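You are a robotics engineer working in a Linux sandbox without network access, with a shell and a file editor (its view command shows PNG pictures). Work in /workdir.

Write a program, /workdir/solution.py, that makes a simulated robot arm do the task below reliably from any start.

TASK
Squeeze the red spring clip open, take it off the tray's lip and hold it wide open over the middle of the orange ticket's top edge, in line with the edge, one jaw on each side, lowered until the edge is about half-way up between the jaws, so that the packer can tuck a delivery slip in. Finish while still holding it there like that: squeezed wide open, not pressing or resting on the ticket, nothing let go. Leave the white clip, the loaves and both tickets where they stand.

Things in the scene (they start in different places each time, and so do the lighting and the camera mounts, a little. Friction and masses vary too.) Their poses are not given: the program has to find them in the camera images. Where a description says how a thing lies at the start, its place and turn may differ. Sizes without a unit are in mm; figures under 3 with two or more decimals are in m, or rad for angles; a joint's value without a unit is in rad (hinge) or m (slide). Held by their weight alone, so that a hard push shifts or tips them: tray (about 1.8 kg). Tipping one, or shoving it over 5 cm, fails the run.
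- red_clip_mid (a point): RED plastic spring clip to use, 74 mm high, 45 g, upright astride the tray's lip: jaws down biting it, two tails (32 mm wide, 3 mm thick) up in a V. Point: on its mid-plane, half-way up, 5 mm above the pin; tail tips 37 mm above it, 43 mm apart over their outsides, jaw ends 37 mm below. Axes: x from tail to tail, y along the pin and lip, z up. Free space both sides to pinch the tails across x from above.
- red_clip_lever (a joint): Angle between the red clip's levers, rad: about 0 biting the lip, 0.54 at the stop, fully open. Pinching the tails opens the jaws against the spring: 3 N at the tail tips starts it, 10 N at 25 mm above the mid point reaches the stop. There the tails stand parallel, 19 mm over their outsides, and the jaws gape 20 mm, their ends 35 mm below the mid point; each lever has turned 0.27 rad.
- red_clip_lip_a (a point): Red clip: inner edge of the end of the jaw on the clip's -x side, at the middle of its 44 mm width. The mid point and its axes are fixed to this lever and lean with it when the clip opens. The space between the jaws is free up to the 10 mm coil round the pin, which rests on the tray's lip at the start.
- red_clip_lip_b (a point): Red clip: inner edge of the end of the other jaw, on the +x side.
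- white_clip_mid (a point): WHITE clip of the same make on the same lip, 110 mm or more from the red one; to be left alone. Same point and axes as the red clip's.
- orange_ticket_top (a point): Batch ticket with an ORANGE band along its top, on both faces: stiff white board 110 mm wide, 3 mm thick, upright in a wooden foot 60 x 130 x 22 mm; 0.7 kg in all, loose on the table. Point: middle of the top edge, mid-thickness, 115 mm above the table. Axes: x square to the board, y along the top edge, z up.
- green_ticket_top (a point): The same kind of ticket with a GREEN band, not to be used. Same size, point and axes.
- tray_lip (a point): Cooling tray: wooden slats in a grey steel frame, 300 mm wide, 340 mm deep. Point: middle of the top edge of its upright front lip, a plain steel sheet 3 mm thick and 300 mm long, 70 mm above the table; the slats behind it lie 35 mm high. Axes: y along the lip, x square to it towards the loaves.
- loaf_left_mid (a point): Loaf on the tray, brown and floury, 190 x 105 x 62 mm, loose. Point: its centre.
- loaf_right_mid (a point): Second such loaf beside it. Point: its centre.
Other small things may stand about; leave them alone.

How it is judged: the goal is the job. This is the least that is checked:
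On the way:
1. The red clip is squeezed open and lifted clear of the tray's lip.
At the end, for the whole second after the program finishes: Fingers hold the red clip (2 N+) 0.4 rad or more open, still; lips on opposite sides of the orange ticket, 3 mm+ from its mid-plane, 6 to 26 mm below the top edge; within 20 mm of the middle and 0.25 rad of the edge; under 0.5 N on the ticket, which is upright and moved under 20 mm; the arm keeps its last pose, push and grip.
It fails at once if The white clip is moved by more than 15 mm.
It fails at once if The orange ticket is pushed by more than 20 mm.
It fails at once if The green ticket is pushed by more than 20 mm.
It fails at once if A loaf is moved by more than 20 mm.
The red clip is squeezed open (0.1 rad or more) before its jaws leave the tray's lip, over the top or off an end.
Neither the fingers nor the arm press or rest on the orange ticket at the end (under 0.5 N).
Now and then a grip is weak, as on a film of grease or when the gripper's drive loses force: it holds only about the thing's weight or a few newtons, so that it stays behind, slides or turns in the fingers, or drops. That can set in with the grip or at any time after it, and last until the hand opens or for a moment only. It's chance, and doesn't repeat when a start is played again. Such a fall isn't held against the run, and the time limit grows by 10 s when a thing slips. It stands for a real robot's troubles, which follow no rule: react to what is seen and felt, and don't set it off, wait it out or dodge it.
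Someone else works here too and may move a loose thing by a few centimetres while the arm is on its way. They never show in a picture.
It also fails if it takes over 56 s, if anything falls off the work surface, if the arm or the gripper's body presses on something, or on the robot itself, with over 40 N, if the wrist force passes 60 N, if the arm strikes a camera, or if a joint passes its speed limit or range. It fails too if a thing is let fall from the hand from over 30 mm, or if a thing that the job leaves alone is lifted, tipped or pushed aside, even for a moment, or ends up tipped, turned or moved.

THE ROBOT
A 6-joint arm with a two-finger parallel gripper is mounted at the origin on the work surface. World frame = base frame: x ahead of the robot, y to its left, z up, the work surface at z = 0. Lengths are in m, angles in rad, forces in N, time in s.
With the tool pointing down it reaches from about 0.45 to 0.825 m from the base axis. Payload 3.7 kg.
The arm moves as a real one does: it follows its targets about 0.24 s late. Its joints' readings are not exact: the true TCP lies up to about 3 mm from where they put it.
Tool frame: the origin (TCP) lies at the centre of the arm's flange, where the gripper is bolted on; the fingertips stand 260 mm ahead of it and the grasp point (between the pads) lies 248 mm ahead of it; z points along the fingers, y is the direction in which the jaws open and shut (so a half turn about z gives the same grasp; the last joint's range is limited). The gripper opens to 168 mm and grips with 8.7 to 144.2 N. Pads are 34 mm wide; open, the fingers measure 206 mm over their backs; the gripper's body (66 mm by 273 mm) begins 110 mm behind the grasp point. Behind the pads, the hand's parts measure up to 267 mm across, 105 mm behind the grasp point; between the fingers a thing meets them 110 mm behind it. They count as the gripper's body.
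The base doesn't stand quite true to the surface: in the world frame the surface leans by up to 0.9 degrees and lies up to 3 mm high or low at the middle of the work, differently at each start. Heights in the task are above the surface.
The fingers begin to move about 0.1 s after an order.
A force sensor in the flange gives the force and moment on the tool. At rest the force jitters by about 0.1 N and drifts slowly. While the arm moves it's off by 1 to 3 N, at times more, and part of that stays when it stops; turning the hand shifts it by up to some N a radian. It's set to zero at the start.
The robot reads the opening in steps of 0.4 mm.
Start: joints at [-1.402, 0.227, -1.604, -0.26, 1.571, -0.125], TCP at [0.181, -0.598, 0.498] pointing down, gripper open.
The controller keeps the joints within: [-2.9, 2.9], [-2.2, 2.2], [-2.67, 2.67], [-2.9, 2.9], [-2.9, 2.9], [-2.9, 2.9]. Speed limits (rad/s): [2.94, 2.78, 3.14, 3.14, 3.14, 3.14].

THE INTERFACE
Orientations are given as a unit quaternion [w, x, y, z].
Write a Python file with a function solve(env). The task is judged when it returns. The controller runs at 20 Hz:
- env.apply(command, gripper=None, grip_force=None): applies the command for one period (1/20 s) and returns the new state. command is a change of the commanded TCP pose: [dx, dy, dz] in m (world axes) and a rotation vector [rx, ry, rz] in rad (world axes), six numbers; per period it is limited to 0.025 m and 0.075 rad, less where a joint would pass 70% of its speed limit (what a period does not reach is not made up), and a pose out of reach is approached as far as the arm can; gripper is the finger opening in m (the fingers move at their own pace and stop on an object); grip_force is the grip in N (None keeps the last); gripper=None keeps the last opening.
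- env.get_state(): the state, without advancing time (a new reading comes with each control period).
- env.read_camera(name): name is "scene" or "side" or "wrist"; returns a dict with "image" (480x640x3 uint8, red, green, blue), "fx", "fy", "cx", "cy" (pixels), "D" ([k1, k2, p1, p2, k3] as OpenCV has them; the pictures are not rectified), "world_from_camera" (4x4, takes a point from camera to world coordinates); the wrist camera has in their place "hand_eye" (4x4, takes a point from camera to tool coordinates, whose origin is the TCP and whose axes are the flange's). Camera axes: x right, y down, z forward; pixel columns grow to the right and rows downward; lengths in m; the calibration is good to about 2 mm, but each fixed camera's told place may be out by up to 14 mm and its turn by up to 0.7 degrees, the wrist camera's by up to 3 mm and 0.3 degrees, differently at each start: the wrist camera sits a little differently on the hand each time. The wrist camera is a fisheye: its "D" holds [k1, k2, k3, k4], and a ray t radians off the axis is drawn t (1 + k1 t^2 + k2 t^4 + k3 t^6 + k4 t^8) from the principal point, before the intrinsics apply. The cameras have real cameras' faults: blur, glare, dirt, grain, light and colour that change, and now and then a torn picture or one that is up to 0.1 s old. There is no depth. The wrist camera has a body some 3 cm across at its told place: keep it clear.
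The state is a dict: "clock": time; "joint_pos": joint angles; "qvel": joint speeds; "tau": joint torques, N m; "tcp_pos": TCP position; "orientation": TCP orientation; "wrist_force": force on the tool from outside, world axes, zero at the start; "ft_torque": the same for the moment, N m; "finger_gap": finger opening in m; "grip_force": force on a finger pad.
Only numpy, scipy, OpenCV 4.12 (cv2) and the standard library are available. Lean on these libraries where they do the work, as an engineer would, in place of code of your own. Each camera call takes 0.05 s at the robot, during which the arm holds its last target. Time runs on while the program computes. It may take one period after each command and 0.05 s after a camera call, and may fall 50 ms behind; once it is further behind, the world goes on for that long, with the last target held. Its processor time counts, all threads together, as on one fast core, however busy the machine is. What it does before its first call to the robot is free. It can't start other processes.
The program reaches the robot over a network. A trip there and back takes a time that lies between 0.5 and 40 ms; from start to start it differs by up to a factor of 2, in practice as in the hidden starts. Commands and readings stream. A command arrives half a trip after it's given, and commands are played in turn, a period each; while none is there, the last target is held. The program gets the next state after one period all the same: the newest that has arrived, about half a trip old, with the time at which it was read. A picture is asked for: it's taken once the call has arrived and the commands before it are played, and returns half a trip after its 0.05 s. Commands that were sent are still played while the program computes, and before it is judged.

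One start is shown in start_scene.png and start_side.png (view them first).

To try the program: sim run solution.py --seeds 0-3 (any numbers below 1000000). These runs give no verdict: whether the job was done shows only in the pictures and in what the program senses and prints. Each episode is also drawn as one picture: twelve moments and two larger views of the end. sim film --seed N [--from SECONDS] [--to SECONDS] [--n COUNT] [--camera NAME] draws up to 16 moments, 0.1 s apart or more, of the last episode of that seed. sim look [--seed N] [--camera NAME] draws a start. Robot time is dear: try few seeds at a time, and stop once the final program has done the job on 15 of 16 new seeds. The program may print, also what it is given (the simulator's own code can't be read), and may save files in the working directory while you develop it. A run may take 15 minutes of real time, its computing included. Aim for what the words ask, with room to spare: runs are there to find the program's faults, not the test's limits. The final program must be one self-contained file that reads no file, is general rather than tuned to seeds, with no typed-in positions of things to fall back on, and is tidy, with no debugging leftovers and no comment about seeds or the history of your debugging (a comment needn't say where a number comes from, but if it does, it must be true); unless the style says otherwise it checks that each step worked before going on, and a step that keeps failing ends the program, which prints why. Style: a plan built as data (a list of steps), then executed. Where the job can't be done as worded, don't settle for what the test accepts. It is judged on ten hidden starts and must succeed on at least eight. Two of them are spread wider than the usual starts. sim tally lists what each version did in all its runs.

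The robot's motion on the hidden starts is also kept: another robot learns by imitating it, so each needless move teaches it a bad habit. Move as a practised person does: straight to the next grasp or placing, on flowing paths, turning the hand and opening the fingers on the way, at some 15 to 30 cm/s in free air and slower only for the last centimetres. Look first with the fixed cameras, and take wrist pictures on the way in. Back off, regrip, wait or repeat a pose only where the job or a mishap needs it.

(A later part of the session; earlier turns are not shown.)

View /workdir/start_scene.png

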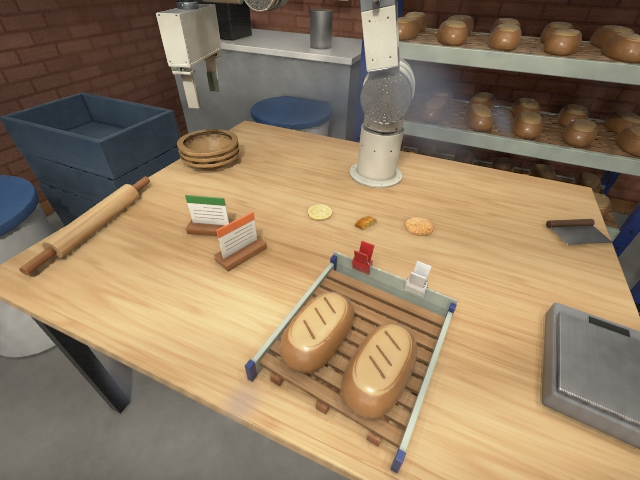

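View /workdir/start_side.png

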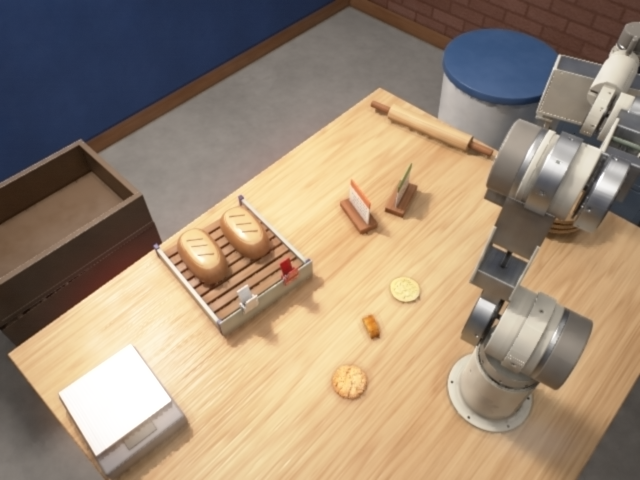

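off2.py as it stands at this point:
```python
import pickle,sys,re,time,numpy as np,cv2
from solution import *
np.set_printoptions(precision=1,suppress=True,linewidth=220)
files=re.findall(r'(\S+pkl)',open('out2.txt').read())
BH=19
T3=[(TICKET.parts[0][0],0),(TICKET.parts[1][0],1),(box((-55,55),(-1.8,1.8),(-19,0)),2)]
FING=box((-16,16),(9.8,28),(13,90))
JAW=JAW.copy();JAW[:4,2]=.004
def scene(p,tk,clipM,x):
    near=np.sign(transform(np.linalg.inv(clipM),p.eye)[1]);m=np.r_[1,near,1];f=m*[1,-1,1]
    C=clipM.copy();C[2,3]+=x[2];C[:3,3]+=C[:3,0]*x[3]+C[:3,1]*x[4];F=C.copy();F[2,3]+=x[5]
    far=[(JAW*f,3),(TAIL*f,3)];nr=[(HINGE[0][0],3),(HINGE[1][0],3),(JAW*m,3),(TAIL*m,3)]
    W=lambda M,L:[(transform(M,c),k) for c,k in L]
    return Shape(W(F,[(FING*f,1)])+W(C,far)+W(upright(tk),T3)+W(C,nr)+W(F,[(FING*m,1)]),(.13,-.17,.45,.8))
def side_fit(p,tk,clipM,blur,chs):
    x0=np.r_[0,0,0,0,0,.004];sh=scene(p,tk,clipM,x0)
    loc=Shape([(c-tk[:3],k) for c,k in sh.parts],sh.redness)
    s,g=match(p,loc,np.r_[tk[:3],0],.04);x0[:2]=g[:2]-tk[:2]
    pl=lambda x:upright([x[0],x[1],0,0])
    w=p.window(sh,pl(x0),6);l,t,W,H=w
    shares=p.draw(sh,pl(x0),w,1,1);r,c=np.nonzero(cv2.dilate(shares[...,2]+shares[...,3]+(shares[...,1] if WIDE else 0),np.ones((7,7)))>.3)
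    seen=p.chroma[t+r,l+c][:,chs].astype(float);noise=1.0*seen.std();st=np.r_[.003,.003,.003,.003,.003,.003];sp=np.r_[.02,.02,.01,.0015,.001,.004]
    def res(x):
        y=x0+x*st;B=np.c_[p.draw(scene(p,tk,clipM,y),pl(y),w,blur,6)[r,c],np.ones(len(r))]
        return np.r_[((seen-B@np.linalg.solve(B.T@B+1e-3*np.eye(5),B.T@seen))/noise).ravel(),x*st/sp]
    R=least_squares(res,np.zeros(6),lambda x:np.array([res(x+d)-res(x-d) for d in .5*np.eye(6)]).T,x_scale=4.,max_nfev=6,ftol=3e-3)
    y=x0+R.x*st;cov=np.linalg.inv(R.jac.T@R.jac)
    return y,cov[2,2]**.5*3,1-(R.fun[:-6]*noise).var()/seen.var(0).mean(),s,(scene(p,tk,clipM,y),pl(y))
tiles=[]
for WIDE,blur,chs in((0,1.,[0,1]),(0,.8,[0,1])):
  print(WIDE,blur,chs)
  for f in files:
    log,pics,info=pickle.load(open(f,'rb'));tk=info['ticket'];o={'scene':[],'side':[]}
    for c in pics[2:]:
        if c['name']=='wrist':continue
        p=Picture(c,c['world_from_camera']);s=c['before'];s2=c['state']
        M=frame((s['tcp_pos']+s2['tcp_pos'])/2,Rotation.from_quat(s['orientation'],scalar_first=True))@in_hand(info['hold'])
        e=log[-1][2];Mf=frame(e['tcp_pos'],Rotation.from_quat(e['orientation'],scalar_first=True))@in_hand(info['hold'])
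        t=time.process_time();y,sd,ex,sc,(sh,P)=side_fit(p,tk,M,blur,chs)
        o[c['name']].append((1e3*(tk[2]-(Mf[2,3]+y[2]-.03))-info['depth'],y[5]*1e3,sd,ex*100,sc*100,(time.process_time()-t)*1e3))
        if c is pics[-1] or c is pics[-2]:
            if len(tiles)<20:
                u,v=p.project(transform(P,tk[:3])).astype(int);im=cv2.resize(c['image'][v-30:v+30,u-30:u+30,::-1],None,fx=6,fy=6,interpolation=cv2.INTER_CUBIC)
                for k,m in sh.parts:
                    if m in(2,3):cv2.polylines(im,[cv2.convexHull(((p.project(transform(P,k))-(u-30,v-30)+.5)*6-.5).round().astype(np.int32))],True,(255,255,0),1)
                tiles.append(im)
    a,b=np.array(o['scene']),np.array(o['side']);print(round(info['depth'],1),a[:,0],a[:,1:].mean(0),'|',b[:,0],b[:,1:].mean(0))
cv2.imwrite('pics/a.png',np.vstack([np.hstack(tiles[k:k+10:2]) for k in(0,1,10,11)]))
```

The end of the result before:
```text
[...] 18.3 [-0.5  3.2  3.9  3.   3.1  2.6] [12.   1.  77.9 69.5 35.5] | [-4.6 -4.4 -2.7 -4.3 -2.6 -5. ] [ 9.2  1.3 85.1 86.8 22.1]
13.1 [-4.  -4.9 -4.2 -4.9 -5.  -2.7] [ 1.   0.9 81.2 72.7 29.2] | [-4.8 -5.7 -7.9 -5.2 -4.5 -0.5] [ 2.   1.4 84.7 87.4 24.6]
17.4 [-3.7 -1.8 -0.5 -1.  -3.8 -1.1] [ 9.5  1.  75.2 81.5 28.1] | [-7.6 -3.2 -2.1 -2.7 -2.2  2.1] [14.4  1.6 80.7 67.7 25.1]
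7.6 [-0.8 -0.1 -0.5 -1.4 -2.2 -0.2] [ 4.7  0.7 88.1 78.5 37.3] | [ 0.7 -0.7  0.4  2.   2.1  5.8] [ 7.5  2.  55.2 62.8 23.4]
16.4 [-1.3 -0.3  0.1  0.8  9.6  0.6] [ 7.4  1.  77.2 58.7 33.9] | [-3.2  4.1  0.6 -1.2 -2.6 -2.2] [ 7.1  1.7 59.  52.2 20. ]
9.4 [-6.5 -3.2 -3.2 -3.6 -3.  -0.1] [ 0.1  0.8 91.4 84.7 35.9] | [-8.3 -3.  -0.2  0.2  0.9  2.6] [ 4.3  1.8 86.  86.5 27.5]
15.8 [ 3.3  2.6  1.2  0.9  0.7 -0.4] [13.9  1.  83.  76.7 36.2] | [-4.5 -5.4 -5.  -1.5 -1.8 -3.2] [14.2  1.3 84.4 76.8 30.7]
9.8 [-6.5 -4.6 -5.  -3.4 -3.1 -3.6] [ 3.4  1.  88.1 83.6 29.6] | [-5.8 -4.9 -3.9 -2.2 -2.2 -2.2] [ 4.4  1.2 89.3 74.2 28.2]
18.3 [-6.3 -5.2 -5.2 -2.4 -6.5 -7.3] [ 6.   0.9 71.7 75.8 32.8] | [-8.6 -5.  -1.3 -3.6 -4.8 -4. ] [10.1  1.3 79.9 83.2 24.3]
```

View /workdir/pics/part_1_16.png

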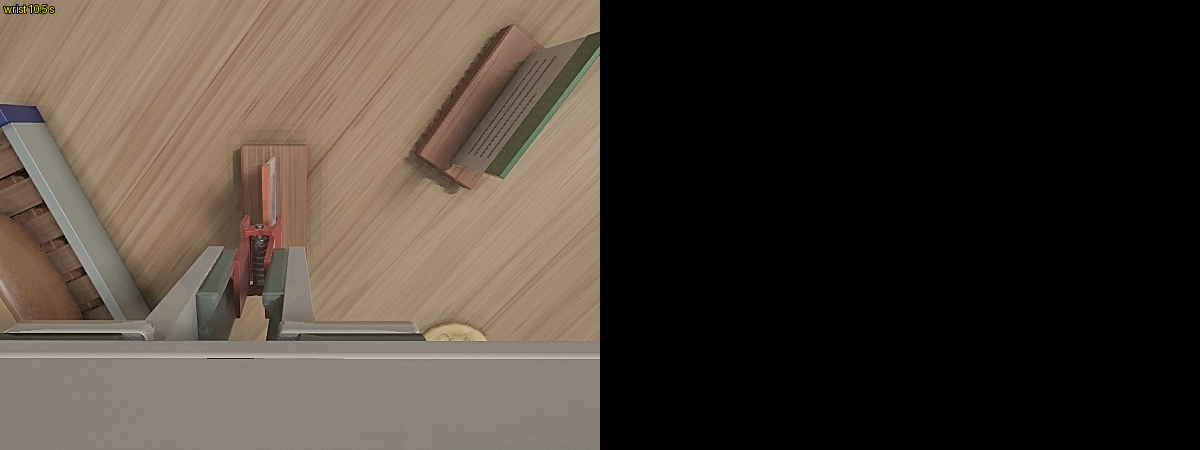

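```bash
cd /workdir; python3 - <<'E'
import re,numpy as np
for f in('out1.txt','out2.txt'):
  for b in open(f).read().split('\nseed ')[:]:
    m=re.search(r'LOOK \S+ \[(.*?)\] \S+ \[(.*?)\]',b)
    if not m:continue
    A=lambda s:np.array(s.split(),float)
    C=[A(x) for x in re.findall(r' C .*-> \[(.*?)\]',b)];T=[A(x) for x in re.findall(r' T .*-> \[(.*?)\]',b)]
    print(b[:8].split(':')[0],((C[-1]-A(m[1]))*1e3).round()[[0,1,3]],((C[-1]-C[0])*1e3).round()[:2],((T[-1]-A(m[2]))*1e3).round()[[0,1,3]],((T[-1]-T[0])*1e3).round()[:2],min(re.findall(r' C \S+ s(\S+)',b)),min(re.findall(r' C .* e(\S+)',b)),min(re.findall(r' T \S+ s(\S+)',b)),min(re.findall(r' T .* e(\S+)',b)),min(re.findall(r'\] (0\.\d\d)\d+\n',b)))
s=open('off2.py').read()
s=s.replace("far=[(JAW*f,3),(TAIL*f,3)]","far=[(JAW*f,FM),(TAIL*f,FM)]").replace("(TICKET.parts[0][0],0),","").replace("(.13,-.17,.45,.8)","(.6,-.17,.45,.8)").replace("for WIDE,blur,chs in((0,1.,[0,1]),(0,.8,[0,1])):","for WIDE,blur,chs,FM,EPS in((0,1.,[0,1],0,0),(0,1.,[0,1],3,1),(0,1.,[0,1],0,1)):")
s=s.replace("s=c['before'];","s=c['before']\n        if EPS:\n            im=cv2.GaussianBlur(c['image'].astype(np.float32),(3,3),.7);p.chroma=cv2.transform(np.log(im+2),np.float32([[1,-1,0],[0,1,-1]]))\n        ")
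open('off2.py','w').write(s)
E
OMP_NUM_THREADS=1 python3 off2.py
```

```text
seed 3 [ -9.   4. -38.] [-3. -1.] [-7.  3. 13.] [0. 0.] 0.49 0.77 0.85 0.93 0.66
4 [ 15.   2. -27.] [-1. -1.] [16.  5. 41.] [1. 1.] 0.72 0.82 0.79 0.93 0.58
5 [ -2.   5. -98.] [-1.  1.] [ 0. -0.  5.] [ 2. -1.] 0.78 0.82 0.72 0.88 0.53
6 [ -5.   6. -22.] [-2. -0.] [ -6.   5. -14.] [ 0. -0.] 0.77 0.82 0.76 0.86 0.67
7 [ 10. -10. 140.] [ 3. -3.] [  6. -10. -40.] [-1.  0.] 0.80 0.85 0.59 0.85 0.76
8 [ -7.  15. -47.] [-2. -0.] [  3.  17. -12.] [1. 2.] 0.75 0.83 0.87 0.88 0.72
9 [  7. -10.   4.] [-1. -2.] [  9. -20. -10.] [ 2. -4.] 0.66 0.79 0.73 0.86 0.47
10 [  4. -11.  63.] [  4. -11.] [  1. -14. -30.] [-2. -1.] 0.41 0.50 0.64 0.93 0.62
seed 11 [ -9.  10. -60.] [-2. -1.] [-14.   1.  11.] [ 0. -2.] 0.69 0.83 0.75 0.93 0.66
12 [-11.  -3.  26.] [-1. -1.] [-3. -4. 53.] [0. 1.] 0.73 0.79 0.72 0.83 0.47
13 [ 8.  2. 18.] [-1.  1.] [10. -6. 56.] [ 7. 32.] 0.80 0.85 0.74 0.85 0.71
14 [ -5.  -3. -38.] [-2.  0.] [ -7.  -8. -80.] [-1.  0.] 0.79 0.84 0.79 0.96 0.80
15 [   4.   -1. -100.] [ 4. -1.] [ -3. -14. -51.] [-0. -1.] 0.33 0.41 0.78 0.94 0.73
16 [-16.   7. 108.] [-16.   7.] [-17.  -5.  19.] [-2.  2.] 0.30 0.44 0.82 0.97 0.79
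17 [-1.  6.  0.] [-1.  0.] [  0.  -1. -84.] [ 1. -0.] 0.76 0.83 0.76 0.90 0.64
18 [-11.  -7. -34.] [-1. -5.] [ -2. -14.  -2.] [ 3. -3.] 0.56 0.69 0.86 0.96 0.60
19 [  -0.   -2. -109.] [-2. -1.] [ -5.  -8. -54.] [16. 22.] 0.73 0.78 0.68 0.81 0.73
20 [ -7.   2. -14.] [-2. -2.] [-5.  3. 71.] [-1. -1.] 0.75 0.84 0.75 0.88 0.58
0 1.0 [0, 1]
17.1 [-8.3 -6.6 -5.5 -5.4 -5.4 -4.4] [ 1.1  0.9 90.8 83.7 22.7] | [-10.6  -4.1  -4.4  -6.5  -3.   -5.4] [ 2.2  1.7 83.6 77.1 22.1]
18.3 [-1.5 -2.  -1.2 -1.2 -2.6 -1.5] [ 6.2  1.2 86.4 70.3 27.8] | [-8.3 -5.8 -2.8 -6.6 -3.4 -6.6] [ 7.   1.5 88.9 86.5 21. ]
13.1 [-6.2 -7.6 -7.1 -7.3 -6.9 -2.1] [-0.7  1.1 83.4 70.6 28.7] | [-6.5 -7.1 -8.6 -4.8 -4.5 -1.7] [-0.   1.5 86.5 86.1 22.9]
17.4 [-5.4 -2.7 -1.4 -3.4 -2.9 -1.5] [ 9.   1.1 77.4 80.  24.3] | [-9.2 -3.5 -3.4 -4.6 -4.1 -1.3] [10.1  1.8 89.4 69.7 22.2]
7.6 [-3.  -1.8 -2.9 -3.2 -3.7 -3.8] [ 2.9  0.8 92.7 78.6 36.1] | [-1.2  0.2  1.2  2.1  1.9  4.2] [ 4.4  2.2 60.2 64.8 20.5]
16.4 [-2.  -1.1 -0.9 -0.6  8.9 -0.9] [ 6.5  1.1 80.4 63.4 33.1] | [-17.4  -2.3  -9.3  -5.7  -8.6 -16.2] [ 9.6  2.4 41.2 46.9 23.8]
9.4 [-8.4 -4.8 -4.8 -5.1 -4.3 -2.8] [-1.6  0.9 94.2 85.5 31.2] | [-12.9  -7.3  -3.4  -2.2  -1.2   0.8] [ 0.1  2.2 89.9 86.3 25.4]
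15.8 [-2.5 -3.2 -4.5 -7.3 -5.7 -2.2] [ 8.5  1.1 88.5 76.1 30.6] | [-7.8 -8.  -7.3 -4.6 -3.5 -6.6] [10.7  1.4 89.9 76.7 25. ]
9.8 [-9.3 -6.7 -6.1 -4.3 -4.7 -3.2] [ 2.3  1.2 88.7 83.9 27.6] | [-6.8 -5.8 -5.7 -3.7 -2.6 -3.5] [ 2.7  1.4 92.5 78.8 23.6]
18.3 [-7.  -4.1 -4.3 -1.8 -4.5 -2.4] [ 8.7  1.1 79.4 73.2 27.9] | [-9.9 -5.8 -1.5 -5.8 -5.8 -5.8] [ 7.4  1.4 82.9 83.1 20.9]
0 1.0 [0, 1]
17.1 [-6.6 -5.2 -4.3 -5.2 -4.5 -4.3] [ 2.1  0.9 88.3 83.5 21.5] | [-12.4  -4.4  -4.   -6.1  -4.1  -3.7] [ 3.8  1.6 81.5 76.9 24.1]
18.3 [0.2 1.7 3.3 3.3 2.4 2.9] [12.2  1.1 78.5 68.4 30.9] | [-5.6 -5.9 -2.7 -4.5 -3.3 -5.8] [ 8.8  1.4 85.4 85.5 22.8]
13.1 [-4.3 -5.3 -4.6 -5.8 -5.6 -2.5] [ 0.6  0.9 79.9 73.  29. ] | [-5.5 -5.8 -8.2 -5.3 -4.5 -1. ] [ 1.3  1.4 84.  86.6 21.2]
17.4 [-3.8 -2.5 -1.2 -1.3 -4.5 -1.2] [ 9.1  1.  71.1 81.7 24.1] | [-7.6 -2.8 -1.7 -3.4 -3.4  1.7] [14.4  1.6 82.7 68.5 21.8]
7.6 [-1.2 -0.1 -1.  -1.6 -2.5 -0.3] [ 4.5  0.8 89.2 78.4 35.1] | [-2.3  2.2  1.8  3.   2.4  5.4] [ 7.4  2.1 52.1 65.5 19. ]
16.4 [-1.1 -0.2  0.1  0.7  9.8  0.6] [ 7.5  1.1 78.2 63.6 31.9] | [ -9.2  -2.   -8.8  -6.   -8.8 -10.6] [ 9.4  2.1 41.3 46.2 21.4]
9.4 [-7.1 -3.1 -3.9 -3.1 -3.2 -0.5] [-0.2  0.8 91.9 85.1 30.7] | [-8.8 -4.3 -0.6  0.4  1.4 -0.1] [ 3.6  1.9 87.6 86.8 22.4]
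15.8 [ 4.8  1.9  0.9  0.3  0.5 -0.4] [13.9  1.  83.4 75.  31.1] | [-4.2 -5.4 -5.9 -1.8 -2.5 -2.5] [14.1  1.3 86.  75.4 23.2]
9.8 [-6.9 -4.8 -5.7 -3.6 -3.9 -3.5] [ 3.2  1.  87.3 84.1 24.6] | [-6.4 -5.1 -4.6 -3.3 -2.6 -3.4] [ 4.   1.3 90.4 78.1 26.5]
18.3 [-8.  -5.5 -6.3 -3.4 -6.7 -7.7] [ 4.8  1.  66.9 76.4 24. ] | [-9.  -5.8 -1.4 -5.2 -4.6 -4. ] [10.2  1.3 78.9 81.9 18.2]
0 1.0 [0, 1]
17.1 [-8.1 -6.8 -5.4 -5.6 -5.5 -4.4] [ 1.2  0.9 90.1 83.7 24.3] | [-10.7  -3.6  -4.   -6.2  -2.5  -5.7] [ 2.2  1.6 83.  77.1 22.7]
18.3 [-1.6 -2.  -0.9 -1.2 -1.9 -1.9] [ 6.2  1.2 86.1 70.3 28.6] | [-8.  -6.3 -3.4 -6.1 -4.7 -6.6] [ 6.8  1.5 88.2 86.5 19.8]
13.1 [-6.1 -8.1 -7.9 -7.2 -8.5 -2.2] [-0.8  1.1 82.1 70.6 29.5] | [-6.2 -6.9 -8.3 -5.5 -3.9 -1.5] [-0.2  1.5 84.6 86.1 22.7]
17.4 [-5.9 -2.9 -1.9 -3.4 -3.3 -1.6] [ 9.2  1.1 73.5 80.  21. ] | [-9.  -3.1 -3.4 -4.6 -4.4 -1.1] [10.1  1.8 89.4 69.7 21.6]
7.6 [-2.8 -1.9 -3.  -3.2 -4.  -3.6] [ 3.   0.8 92.6 78.6 35.3] | [-1.3 -0.4  0.   4.2  2.4  4.9] [ 4.6  2.2 57.9 64.8 21.2]
16.4 [-2.1 -1.2 -1.2 -0.7  8.7 -0.8] [ 6.6  1.1 80.5 63.4 31.1] | [-18.7  -4.1  -8.7  -6.   -8.7 -17.4] [10.5  2.3 41.1 46.9 23.8]
9.4 [-8.4 -4.8 -4.9 -5.  -4.4 -3. ] [-1.7  0.9 93.9 85.5 30.7] | [-13.4  -7.1  -3.9  -1.5  -0.4  -1.1] [ 0.   2.2 89.5 86.3 22.6]
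15.8 [-2.2 -3.2 -4.7 -7.5 -5.8 -2. ] [ 8.5  1.1 88.1 76.1 32.6] | [-7.2 -8.2 -7.8 -4.2 -3.8 -6.9] [10.8  1.4 89.6 76.7 28. ]
9.8 [-9.3 -7.  -6.4 -5.  -4.5 -2.9] [ 2.2  1.2 88.1 83.9 26.1] | [-6.9 -6.2 -6.2 -4.2 -3.1 -3.4] [ 2.4  1.4 92.1 78.8 24.8]
18.3 [-7.3 -4.7 -4.4 -2.8 -4.2 -1.7] [ 8.4  1.1 76.4 73.2 26. ] | [-9.8 -6.3 -1.6 -5.5 -6.5 -6. ] [ 7.3  1.4 80.8 83.1 20.1]
```

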